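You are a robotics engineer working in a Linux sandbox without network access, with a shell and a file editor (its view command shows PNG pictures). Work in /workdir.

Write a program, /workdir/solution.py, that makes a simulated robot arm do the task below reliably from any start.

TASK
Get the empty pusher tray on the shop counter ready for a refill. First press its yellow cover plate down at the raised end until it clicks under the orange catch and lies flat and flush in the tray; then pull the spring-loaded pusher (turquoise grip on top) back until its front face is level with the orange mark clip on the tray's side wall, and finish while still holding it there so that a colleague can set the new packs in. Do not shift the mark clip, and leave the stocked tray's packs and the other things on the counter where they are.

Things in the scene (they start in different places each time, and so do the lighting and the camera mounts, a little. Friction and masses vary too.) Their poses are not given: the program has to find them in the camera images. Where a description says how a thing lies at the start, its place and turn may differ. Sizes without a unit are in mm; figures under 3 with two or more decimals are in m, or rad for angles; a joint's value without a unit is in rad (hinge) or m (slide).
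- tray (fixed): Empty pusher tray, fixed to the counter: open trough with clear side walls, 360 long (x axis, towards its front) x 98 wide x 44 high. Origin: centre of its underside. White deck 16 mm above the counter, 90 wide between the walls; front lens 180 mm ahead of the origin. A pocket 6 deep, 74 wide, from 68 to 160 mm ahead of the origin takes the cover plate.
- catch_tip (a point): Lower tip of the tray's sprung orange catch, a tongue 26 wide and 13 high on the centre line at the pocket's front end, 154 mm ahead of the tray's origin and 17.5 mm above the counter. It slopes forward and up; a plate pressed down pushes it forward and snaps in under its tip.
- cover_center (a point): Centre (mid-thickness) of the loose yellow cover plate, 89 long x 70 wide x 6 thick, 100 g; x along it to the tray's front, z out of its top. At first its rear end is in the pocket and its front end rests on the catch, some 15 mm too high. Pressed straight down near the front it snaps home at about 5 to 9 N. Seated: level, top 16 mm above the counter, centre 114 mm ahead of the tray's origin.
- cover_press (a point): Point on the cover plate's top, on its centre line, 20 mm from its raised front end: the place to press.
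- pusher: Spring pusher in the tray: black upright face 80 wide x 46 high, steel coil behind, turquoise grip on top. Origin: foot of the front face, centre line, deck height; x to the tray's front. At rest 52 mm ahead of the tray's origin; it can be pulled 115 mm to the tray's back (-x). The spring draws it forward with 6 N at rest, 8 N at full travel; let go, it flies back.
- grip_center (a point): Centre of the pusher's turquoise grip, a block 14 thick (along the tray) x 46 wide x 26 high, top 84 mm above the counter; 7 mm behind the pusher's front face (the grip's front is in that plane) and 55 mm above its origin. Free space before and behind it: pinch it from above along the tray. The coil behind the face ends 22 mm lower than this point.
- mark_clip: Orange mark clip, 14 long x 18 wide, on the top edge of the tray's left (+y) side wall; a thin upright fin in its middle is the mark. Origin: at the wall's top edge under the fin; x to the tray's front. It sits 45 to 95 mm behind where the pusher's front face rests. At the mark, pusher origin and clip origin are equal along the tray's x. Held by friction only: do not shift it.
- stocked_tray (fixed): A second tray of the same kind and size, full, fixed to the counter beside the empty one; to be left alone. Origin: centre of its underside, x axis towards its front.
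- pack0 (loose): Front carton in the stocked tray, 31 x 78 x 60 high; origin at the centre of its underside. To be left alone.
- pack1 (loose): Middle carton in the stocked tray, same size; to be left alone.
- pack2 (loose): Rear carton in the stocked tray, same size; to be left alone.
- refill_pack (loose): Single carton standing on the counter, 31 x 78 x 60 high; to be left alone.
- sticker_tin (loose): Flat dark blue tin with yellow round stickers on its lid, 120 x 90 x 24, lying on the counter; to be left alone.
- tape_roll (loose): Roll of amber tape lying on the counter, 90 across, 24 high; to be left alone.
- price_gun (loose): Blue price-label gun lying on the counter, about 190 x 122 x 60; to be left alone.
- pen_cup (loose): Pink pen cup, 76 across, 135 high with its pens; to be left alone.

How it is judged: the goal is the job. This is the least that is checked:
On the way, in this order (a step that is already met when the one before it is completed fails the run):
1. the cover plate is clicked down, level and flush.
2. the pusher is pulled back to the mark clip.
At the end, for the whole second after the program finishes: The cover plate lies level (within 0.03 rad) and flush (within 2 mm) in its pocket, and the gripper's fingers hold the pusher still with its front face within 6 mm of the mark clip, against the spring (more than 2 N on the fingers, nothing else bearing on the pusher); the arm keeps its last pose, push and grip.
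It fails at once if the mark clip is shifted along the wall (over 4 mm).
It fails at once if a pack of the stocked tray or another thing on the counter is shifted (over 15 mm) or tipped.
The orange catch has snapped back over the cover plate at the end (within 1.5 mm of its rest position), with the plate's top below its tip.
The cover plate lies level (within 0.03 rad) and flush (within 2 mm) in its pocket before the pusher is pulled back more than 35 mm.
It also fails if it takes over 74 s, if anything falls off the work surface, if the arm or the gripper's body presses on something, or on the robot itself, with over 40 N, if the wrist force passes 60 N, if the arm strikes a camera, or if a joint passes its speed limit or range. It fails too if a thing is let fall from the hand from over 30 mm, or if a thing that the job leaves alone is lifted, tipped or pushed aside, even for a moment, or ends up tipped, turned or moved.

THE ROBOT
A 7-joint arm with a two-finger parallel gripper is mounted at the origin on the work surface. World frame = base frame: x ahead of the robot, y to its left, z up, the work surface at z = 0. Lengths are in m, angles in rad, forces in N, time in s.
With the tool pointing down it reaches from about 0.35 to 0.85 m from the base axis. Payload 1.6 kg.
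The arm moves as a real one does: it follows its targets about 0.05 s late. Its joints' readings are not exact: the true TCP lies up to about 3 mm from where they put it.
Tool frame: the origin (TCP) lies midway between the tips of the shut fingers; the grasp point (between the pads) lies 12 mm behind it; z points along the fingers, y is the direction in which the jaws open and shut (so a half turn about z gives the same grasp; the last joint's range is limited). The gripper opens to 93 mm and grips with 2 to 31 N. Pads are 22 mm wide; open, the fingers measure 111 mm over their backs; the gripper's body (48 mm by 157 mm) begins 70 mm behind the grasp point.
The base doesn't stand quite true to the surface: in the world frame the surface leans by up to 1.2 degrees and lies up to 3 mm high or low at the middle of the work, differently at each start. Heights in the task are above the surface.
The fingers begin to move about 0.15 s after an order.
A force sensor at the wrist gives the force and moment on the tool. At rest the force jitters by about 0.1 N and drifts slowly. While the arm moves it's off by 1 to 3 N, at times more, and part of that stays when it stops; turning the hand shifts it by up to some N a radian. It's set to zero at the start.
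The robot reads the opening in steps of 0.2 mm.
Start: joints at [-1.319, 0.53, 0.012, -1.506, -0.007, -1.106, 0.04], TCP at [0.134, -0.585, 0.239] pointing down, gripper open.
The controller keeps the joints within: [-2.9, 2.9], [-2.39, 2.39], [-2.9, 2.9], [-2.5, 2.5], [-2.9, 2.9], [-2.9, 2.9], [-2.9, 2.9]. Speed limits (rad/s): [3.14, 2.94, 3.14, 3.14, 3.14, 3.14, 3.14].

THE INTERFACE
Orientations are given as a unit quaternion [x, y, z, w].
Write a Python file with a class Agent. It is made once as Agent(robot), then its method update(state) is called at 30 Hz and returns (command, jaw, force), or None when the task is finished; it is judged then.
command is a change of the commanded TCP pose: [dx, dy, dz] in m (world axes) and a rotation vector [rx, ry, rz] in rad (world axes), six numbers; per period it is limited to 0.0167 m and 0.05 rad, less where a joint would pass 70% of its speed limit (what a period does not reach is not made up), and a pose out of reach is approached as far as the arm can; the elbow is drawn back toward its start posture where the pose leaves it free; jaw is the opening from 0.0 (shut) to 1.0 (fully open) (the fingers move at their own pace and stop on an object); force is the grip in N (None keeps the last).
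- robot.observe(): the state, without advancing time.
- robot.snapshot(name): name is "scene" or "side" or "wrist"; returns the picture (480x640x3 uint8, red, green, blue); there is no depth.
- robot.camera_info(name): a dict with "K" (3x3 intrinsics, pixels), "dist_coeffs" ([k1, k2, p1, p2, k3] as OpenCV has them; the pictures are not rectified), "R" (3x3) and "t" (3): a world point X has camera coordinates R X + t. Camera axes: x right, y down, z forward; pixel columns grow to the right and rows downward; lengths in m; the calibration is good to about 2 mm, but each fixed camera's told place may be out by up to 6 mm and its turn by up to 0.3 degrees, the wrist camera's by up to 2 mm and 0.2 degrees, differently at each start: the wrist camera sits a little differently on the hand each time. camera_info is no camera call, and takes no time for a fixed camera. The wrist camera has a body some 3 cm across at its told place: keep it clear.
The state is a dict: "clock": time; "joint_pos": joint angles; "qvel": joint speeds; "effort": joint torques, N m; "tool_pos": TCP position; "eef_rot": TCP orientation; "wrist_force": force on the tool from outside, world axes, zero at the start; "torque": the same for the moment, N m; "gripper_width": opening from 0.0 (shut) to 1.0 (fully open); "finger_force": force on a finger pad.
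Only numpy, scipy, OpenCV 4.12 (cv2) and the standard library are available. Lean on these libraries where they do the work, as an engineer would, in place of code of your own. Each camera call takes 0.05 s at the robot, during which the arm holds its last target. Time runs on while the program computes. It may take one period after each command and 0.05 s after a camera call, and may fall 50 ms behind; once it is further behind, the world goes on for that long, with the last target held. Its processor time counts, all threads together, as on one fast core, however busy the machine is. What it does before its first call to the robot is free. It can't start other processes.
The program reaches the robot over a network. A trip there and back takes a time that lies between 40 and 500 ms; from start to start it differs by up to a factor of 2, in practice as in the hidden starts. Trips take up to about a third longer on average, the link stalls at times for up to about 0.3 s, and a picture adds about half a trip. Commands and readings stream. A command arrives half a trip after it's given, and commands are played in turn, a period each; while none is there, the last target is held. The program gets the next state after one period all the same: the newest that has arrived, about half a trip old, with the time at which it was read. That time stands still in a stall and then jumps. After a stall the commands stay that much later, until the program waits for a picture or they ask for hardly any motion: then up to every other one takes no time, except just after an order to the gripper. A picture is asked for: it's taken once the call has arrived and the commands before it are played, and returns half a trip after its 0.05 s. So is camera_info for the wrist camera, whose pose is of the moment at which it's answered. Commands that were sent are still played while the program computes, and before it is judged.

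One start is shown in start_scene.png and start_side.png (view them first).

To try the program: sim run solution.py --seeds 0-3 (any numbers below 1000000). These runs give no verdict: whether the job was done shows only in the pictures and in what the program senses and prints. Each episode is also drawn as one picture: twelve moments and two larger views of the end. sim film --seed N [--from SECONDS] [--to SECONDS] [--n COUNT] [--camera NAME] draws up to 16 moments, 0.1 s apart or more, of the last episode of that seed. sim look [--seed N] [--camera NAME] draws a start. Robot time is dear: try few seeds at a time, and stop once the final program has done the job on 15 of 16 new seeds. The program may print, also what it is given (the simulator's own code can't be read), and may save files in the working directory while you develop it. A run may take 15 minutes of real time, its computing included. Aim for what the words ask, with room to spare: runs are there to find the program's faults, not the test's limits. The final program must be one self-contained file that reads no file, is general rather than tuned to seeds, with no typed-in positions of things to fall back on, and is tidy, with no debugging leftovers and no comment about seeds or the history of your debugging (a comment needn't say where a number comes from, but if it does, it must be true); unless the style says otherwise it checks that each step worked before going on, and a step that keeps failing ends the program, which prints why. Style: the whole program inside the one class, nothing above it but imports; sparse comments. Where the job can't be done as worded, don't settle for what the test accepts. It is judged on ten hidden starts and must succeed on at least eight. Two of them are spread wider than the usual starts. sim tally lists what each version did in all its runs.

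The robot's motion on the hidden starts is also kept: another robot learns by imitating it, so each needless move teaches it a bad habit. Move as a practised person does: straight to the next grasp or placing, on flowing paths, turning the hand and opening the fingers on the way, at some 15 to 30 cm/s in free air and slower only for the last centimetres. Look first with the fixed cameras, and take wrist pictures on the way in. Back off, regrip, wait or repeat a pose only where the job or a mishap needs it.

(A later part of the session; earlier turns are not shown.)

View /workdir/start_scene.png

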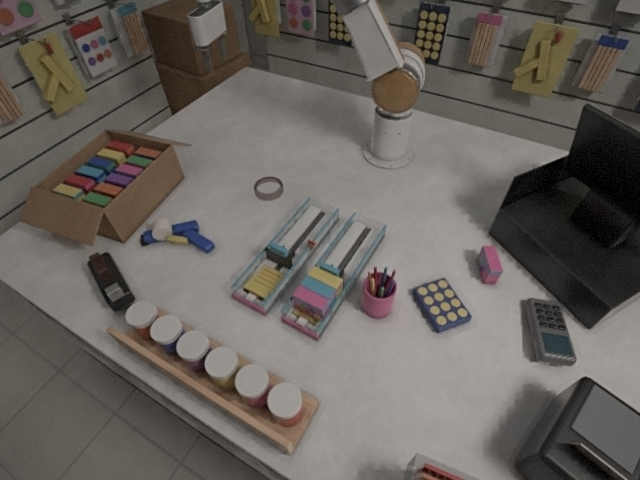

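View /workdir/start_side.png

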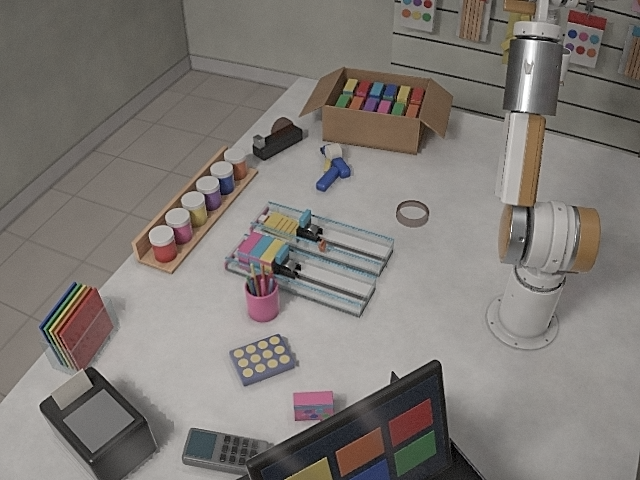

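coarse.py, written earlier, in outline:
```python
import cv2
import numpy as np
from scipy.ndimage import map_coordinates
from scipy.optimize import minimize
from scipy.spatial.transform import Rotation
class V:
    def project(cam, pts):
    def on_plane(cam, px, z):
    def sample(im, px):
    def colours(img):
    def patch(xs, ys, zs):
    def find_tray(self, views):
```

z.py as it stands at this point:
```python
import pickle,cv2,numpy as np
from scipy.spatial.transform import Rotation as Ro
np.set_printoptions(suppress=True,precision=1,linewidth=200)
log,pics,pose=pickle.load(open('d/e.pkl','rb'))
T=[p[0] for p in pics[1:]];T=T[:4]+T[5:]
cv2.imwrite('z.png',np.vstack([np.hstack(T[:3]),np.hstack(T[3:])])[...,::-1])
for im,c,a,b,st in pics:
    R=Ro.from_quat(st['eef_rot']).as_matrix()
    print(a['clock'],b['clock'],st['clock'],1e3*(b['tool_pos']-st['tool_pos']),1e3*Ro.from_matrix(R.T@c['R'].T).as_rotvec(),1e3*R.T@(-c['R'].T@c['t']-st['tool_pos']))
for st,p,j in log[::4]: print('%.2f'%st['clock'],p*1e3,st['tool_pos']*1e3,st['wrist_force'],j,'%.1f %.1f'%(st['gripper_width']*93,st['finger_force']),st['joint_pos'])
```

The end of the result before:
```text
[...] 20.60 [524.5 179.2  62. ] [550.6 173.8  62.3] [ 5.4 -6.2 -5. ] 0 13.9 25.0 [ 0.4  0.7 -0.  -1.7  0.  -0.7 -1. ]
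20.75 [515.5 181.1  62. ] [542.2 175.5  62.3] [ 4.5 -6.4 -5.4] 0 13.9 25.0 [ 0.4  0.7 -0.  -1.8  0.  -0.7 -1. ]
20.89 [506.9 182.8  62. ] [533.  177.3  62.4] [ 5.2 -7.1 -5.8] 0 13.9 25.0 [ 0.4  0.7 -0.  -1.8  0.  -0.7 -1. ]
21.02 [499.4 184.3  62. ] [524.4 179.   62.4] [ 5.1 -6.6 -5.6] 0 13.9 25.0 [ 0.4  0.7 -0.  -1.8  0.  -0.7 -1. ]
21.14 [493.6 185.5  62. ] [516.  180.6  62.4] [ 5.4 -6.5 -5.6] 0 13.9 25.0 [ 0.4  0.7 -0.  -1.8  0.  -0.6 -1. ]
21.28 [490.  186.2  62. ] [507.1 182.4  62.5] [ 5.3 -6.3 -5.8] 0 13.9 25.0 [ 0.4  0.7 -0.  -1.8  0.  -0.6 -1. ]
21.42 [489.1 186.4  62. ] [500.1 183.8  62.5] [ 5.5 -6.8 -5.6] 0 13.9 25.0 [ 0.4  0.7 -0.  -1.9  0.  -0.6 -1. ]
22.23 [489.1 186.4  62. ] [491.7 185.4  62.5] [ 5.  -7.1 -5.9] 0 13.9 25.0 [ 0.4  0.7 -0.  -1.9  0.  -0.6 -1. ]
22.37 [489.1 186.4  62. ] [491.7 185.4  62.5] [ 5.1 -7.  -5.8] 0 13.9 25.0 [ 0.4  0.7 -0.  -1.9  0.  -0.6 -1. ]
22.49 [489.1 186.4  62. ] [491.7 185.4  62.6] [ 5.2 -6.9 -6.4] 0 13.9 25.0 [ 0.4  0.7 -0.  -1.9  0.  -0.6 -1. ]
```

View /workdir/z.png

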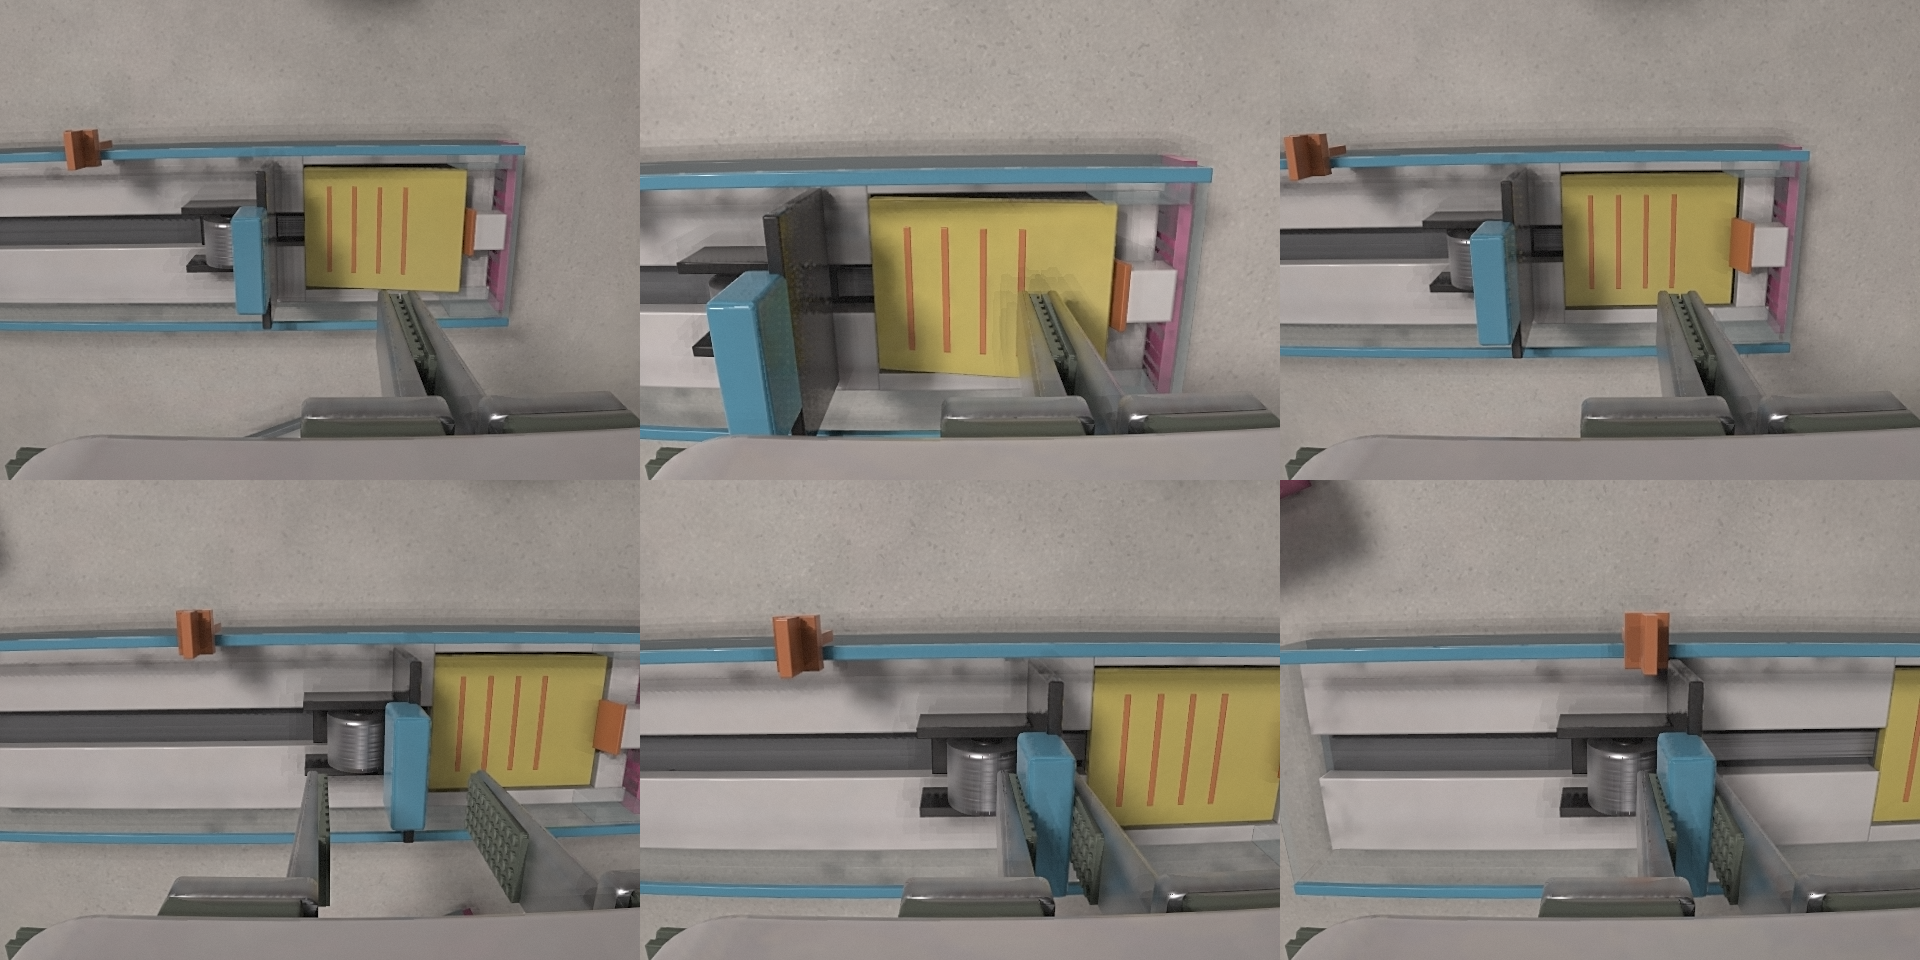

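```bash
cd /workdir; cat > z.py <<'E'
import pickle,cv2,numpy as np
from coarse import *
np.set_printoptions(suppress=True,precision=1,linewidth=200)
log,pics,pose=pickle.load(open('d/e.pkl','rb'))
C=[(1,85,150),(4,197,152),(6,162,165),(7,368,165),(1,505,160),(1,495,310),(3,470,245),(1,250,220)]
T=[cv2.resize(pics[i][0][y-40:y+40,x-40:x+40],None,fx=6,fy=6,interpolation=cv2.INTER_CUBIC) for i,x,y in C]
cv2.imwrite('z.png',np.vstack([np.hstack(T[:4]),np.hstack(T[4:])])[...,::-1])
d=pickle.load(open('d/p62852.pkl','rb'))
E
python3 z.py
```

View /workdir/z.png

View /workdir/pics/film_17_0.png

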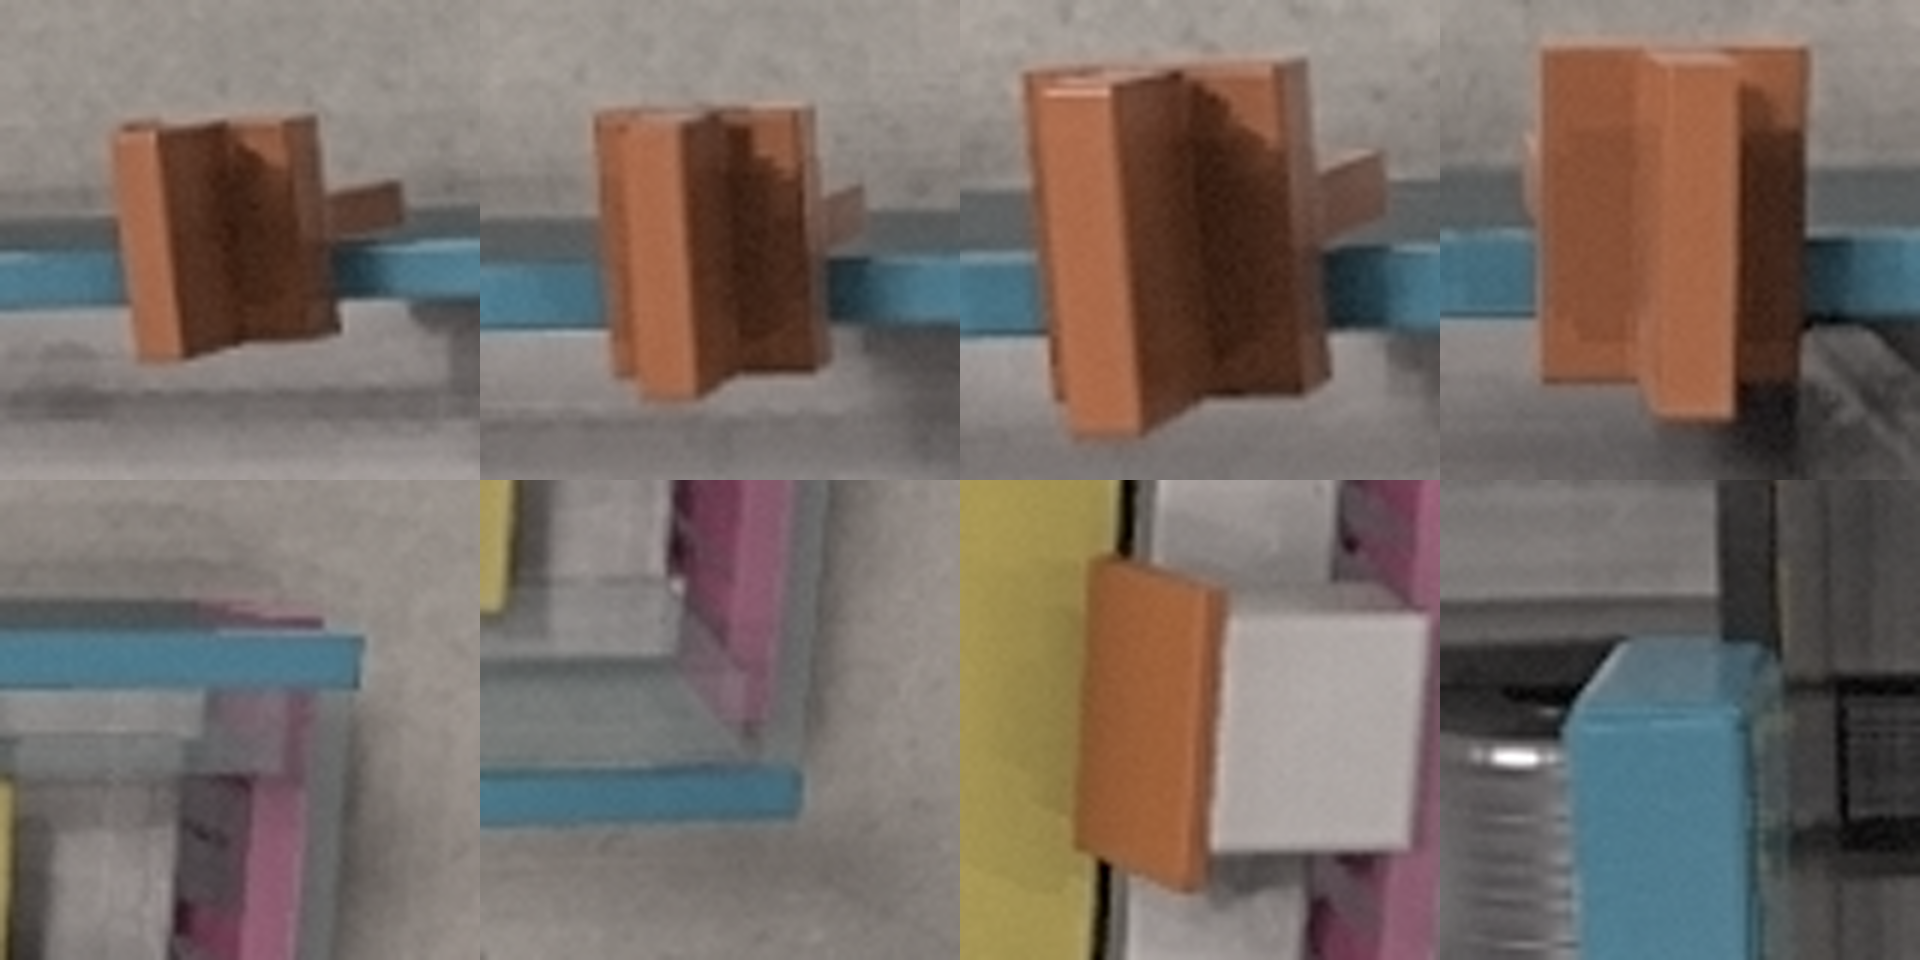

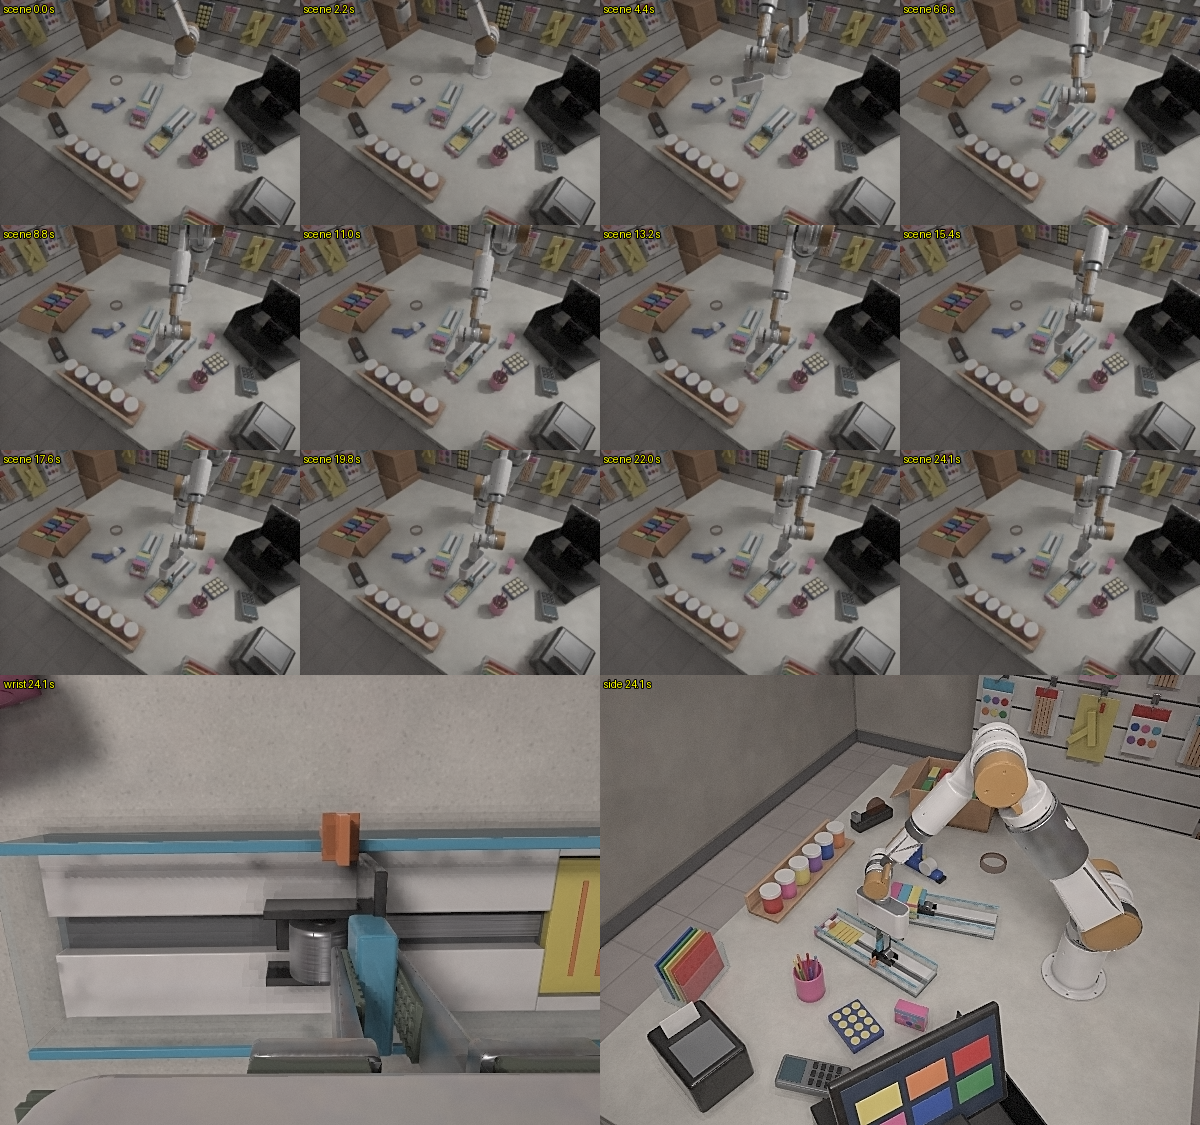

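```bash
cd /workdir; cat > cal.py <<'E'
import pickle
from coarse import *
from scipy.optimize import least_squares
np.set_printoptions(suppress=True,precision=2,linewidth=200)
log,pics,pose=pickle.load(open('d/e.pkl','rb'));v=V()
def chroma(img):
    f = cv2.GaussianBlur(img.astype(np.float32), (0, 0), 0.8)
    s = f[::8, ::8].reshape(-1, 3)+1
    f /= np.median(s / s.mean(1, keepdims=True), axis=0)
    return (f[...,1]-f[...,0])/np.median(s)
def W(q,p): return Rotation.from_euler('xyz',q[3:6]/1000).apply(p)+q[:3]/1000
def boxes(q):
    ya,yb,z0,xe,cx,c0,c1,ge,z1=q[6:]
    return [(1,v.patch([-xe,xe],[ya,yb],[z0,z1])),(1,v.patch([-xe,xe],[-yb,-ya],[z0,z1])),(1,v.patch([38+ge,52-ge],[-23+ge,23-ge],[58+ge,84-ge])),(-1,v.patch([cx-7,cx+7],[38,56],[c0,c1]))]
q=np.r_[pose[:2]*1e3,0,0,0,pose[2]*1e3,45,49,41,180,-36,44,49,0,44];q0=q.copy()
for r in (14,8,4,3,3):
    M=[]
    for k in range(1,6):
        im,cam=pics[k][:2];ch=chroma(im)
        for bi,(sg,b) in enumerate(boxes(q)):
            px=v.project(cam,W(q,b));pc=W(q,b)@cam['R'].T+cam['t'];h=cv2.convexHull((1000*pc[:,:2]/pc[:,2:]).astype('f'),returnPoints=False)[:,0]
            for i,j in zip(h,np.roll(h,-1)):
                n=max(2,int(np.linalg.norm(b[i]-b[j])/.003));t=np.linspace(0,1,n+2)[1:-1,None]
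                P=b[i]+(b[j]-b[i])*t;u=v.project(cam,W(q,P));d=v.project(cam,W(q,P+(b[j]-b[i])*1e-3))-u
                N=np.c_[d[:,1],-d[:,0]];N/=np.linalg.norm(N,axis=1)[:,None]
                s=np.arange(-r-1,r+1.01,.25);pr=v.sample(np.maximum(ch*sg,0),u[:,None]+N[:,None]*s[:,None])
                g=pr[:,:-8]-pr[:,8:];a=g.argmax(1);ok=(g.max(1)>.08)&(u[:,0]>15)&(u[:,0]<625)&(u[:,1]<395)
                M.append((k,bi,i,j,t[ok],(u+N*s[a+4,None])[ok],N[ok]))
    M=[m for m in M if len(m[4])]
    def res(q):
        B=boxes(q)
        return [((v.project(pics[k][1],W(q,B[bi][1][i]*(1-t)+B[bi][1][j]*t))-u)*N).sum(1) for k,bi,i,j,t,u,N in M]
    q=least_squares(lambda q:np.concatenate(res(q)+[(q-q0)[6:]*(.1 if r<8 else 1)]),q,loss='soft_l1' if r>4 else 'cauchy',f_scale=.7).x
    print(q,np.median(abs(np.concatenate(res(q)))))
print([(m[0],m[1],int(m[2]),int(m[3]),round(float(np.median(e)),1)) for m,e in zip(M,res(q))])
E
python3 cal.py
```

```text
[ 517.48  183.53    3.68   95.31    8.25 -189.84   46.63   50.76   41.93  175.05  -42.16    9.08   27.78   -0.11   43.86] 0.4905442368228178
[ 519.74  183.77    5.41  103.81    7.36 -189.78   46.57   50.61   41.36  172.84  -44.91    7.78   25.04    0.12   43.44] 0.6002214906739529
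[ 520.12  180.35    5.33   61.97    6.54 -189.67   46.62   50.99   36.41  174.98  -51.71  -17.39   10.36    0.69   38.05] 0.433701937369442
[ 520.62  180.33    4.91   59.74    6.4  -189.71   46.52   50.89   37.12  174.8   -55.38  -30.22    2.14    0.96   38.75] 0.480939662224696
[ 520.6   179.94    2.94   47.28    6.31 -189.67   46.34   50.77   38.8   175.59  -59.7   -31.42   -7.01    0.61   40.28] 0.46079306939612497
[(1, 0, 3, 1, -0.2), (1, 0, 4, 6, 0.2), (1, 0, 6, 7, 0.1), (1, 1, 3, 1, -0.0), (1, 1, 4, 6, 0.0), (1, 2, 2, 3, 1.3), (1, 2, 1, 5, 0.3), (1, 2, 5, 4, -1.6), (1, 3, 3, 1, -4.1), (1, 3, 5, 4, -1.8), (2, 0, 3, 1, -0.3), (2, 0, 4, 6, 0.3), (2, 0, 6, 7, -0.3), (2, 2, 1, 5, 0.3), (3, 0, 3, 1, -0.7), (3, 0, 4, 6, 0.7), (3, 0, 6, 7, 1.2), (3, 1, 3, 1, -0.5), (3, 1, 4, 6, 0.7), (3, 2, 2, 3, 3.6), (3, 2, 3, 1, -5.2), (3, 2, 1, 5, -0.4), (3, 2, 5, 4, -0.4), (3, 3, 5, 4, -2.6), (4, 0, 3, 1, 0.8), (4, 0, 4, 6, -0.8), (4, 1, 3, 1, 0.3), (4, 1, 4, 6, -0.3), (4, 2, 7, 3, 0.4), (4, 2, 1, 0, 3.6), (4, 2, 0, 4, -0.4), (4, 2, 6, 7, -0.8), (4, 3, 5, 4, 0.5), (4, 3, 4, 6, -0.3), (4, 3, 6, 2, -6.7), (5, 0, 3, 1, 0.2), (5, 0, 4, 6, -0.2), (5, 2, 7, 3, -0.7), (5, 2, 0, 4, 0.4), (5, 2, 6, 7, -0.0), (5, 3, 1, 5, 0.0), (5, 3, 5, 4, -0.8), (5, 3, 4, 6, 1.9)]
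```

```bash
cd /workdir; sed -i 's/(q-q0)\[6:\]\*(.1 if r<8 else 1)\]/np.tile((q-q0)[6:]*(.02 if r<4 else 1)*[1,1,1,1,0,1,1,1,1],60)]/' cal.py; cat >> cal.py <<'E'
T=[]
for k in (1,3,4,5):
    im,cam=pics[k][:2];o=cv2.resize(im if k!=3 else np.dstack([np.clip(128+chroma(im)*250,0,255).astype('u1')]*3),None,fx=1.5,fy=1.5)
    for sg,b in boxes(q):
        for i in range(8):
            for j in range(i):
                if (b[i]!=b[j]).sum()==1:
                    u=v.project(cam,W(q,np.linspace(b[i],b[j],20)));cv2.polylines(o,[((u*1.5+.25)*16).astype(int)],False,(255,255,0),1,cv2.LINE_AA,4)
    T.append(o[150:600])
cv2.imwrite('z.png',np.vstack([np.hstack(T[:2]),np.hstack(T[2:])])[...,::-1])
E
python3 cal.py
```

View /workdir/z.png

```text
[ 517.51  181.95    5.98   28.57    5.63 -189.9    44.97   49.08   41.31  179.96  -35.3    43.98   48.93   -0.3    43.58] 0.5490912442420742
[ 519.23  181.28    5.65   20.53    5.34 -189.55   44.87   49.02   41.34  180.06  -37.35   43.99   48.96   -0.15   43.55] 0.5411464180992829
[ 520.    180.03    3.38    9.05    5.8  -189.56   45.1    49.3    41.29  180.03  -39.23   44.01   48.99    0.13   43.68] 0.5020578669717017
[ 520.45  178.7     1.38    3.23    5.47 -189.59   45.51   50.07   40.7   181.18  -39.57   48.18   52.15    0.21   41.75] 0.4303961883049102
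[ 520.6   178.85    2.09    1.4     4.89 -189.42   45.33   49.88   40.8   180.74  -39.49   48.     51.45    0.43   41.79] 0.4517793021013493
[(1, 0, 7, 3, -2.0), (1, 0, 3, 1, -0.0), (1, 0, 4, 6, 0.1), (1, 0, 6, 7, -0.1), (1, 1, 7, 3, -1.2), (1, 1, 3, 1, -0.1), (1, 1, 4, 6, 0.3), (1, 1, 6, 7, 0.2), (1, 2, 2, 3, 0.9), (1, 2, 3, 1, 2.0), (1, 2, 1, 5, 0.3), (1, 2, 5, 4, 0.7), (1, 3, 1, 5, -3.2), (1, 3, 6, 2, -0.3), (2, 0, 3, 1, -0.4), (2, 0, 4, 6, 0.2), (2, 0, 6, 7, -0.5), (2, 2, 1, 5, 0.0), (2, 2, 5, 4, 0.2), (3, 0, 7, 3, -0.1), (3, 0, 3, 1, -0.5), (3, 0, 4, 6, 0.5), (3, 0, 6, 7, 1.1), (3, 1, 7, 3, 0.7), (3, 1, 3, 1, -0.4), (3, 1, 4, 6, 0.4), (3, 1, 6, 7, 1.6), (3, 2, 2, 3, 2.2), (3, 2, 3, 1, 2.4), (3, 2, 1, 5, -0.4), (3, 2, 5, 4, -0.1), (3, 3, 6, 2, 0.3), (4, 0, 3, 1, 0.8), (4, 0, 4, 6, -0.8), (4, 1, 3, 1, 0.5), (4, 1, 4, 6, -0.6), (4, 2, 7, 3, 0.7), (4, 2, 3, 1, 2.4), (4, 2, 0, 4, 0.2), (4, 2, 4, 6, -2.0), (4, 2, 6, 7, 0.0), (4, 3, 1, 5, 0.1), (4, 3, 6, 2, 0.3), (5, 0, 3, 1, 0.1), (5, 0, 4, 6, -0.3), (5, 2, 7, 3, -0.7), (5, 2, 0, 4, 1.5), (5, 2, 4, 6, -1.3), (5, 2, 6, 7, -0.7), (5, 3, 1, 5, 0.2)]
```

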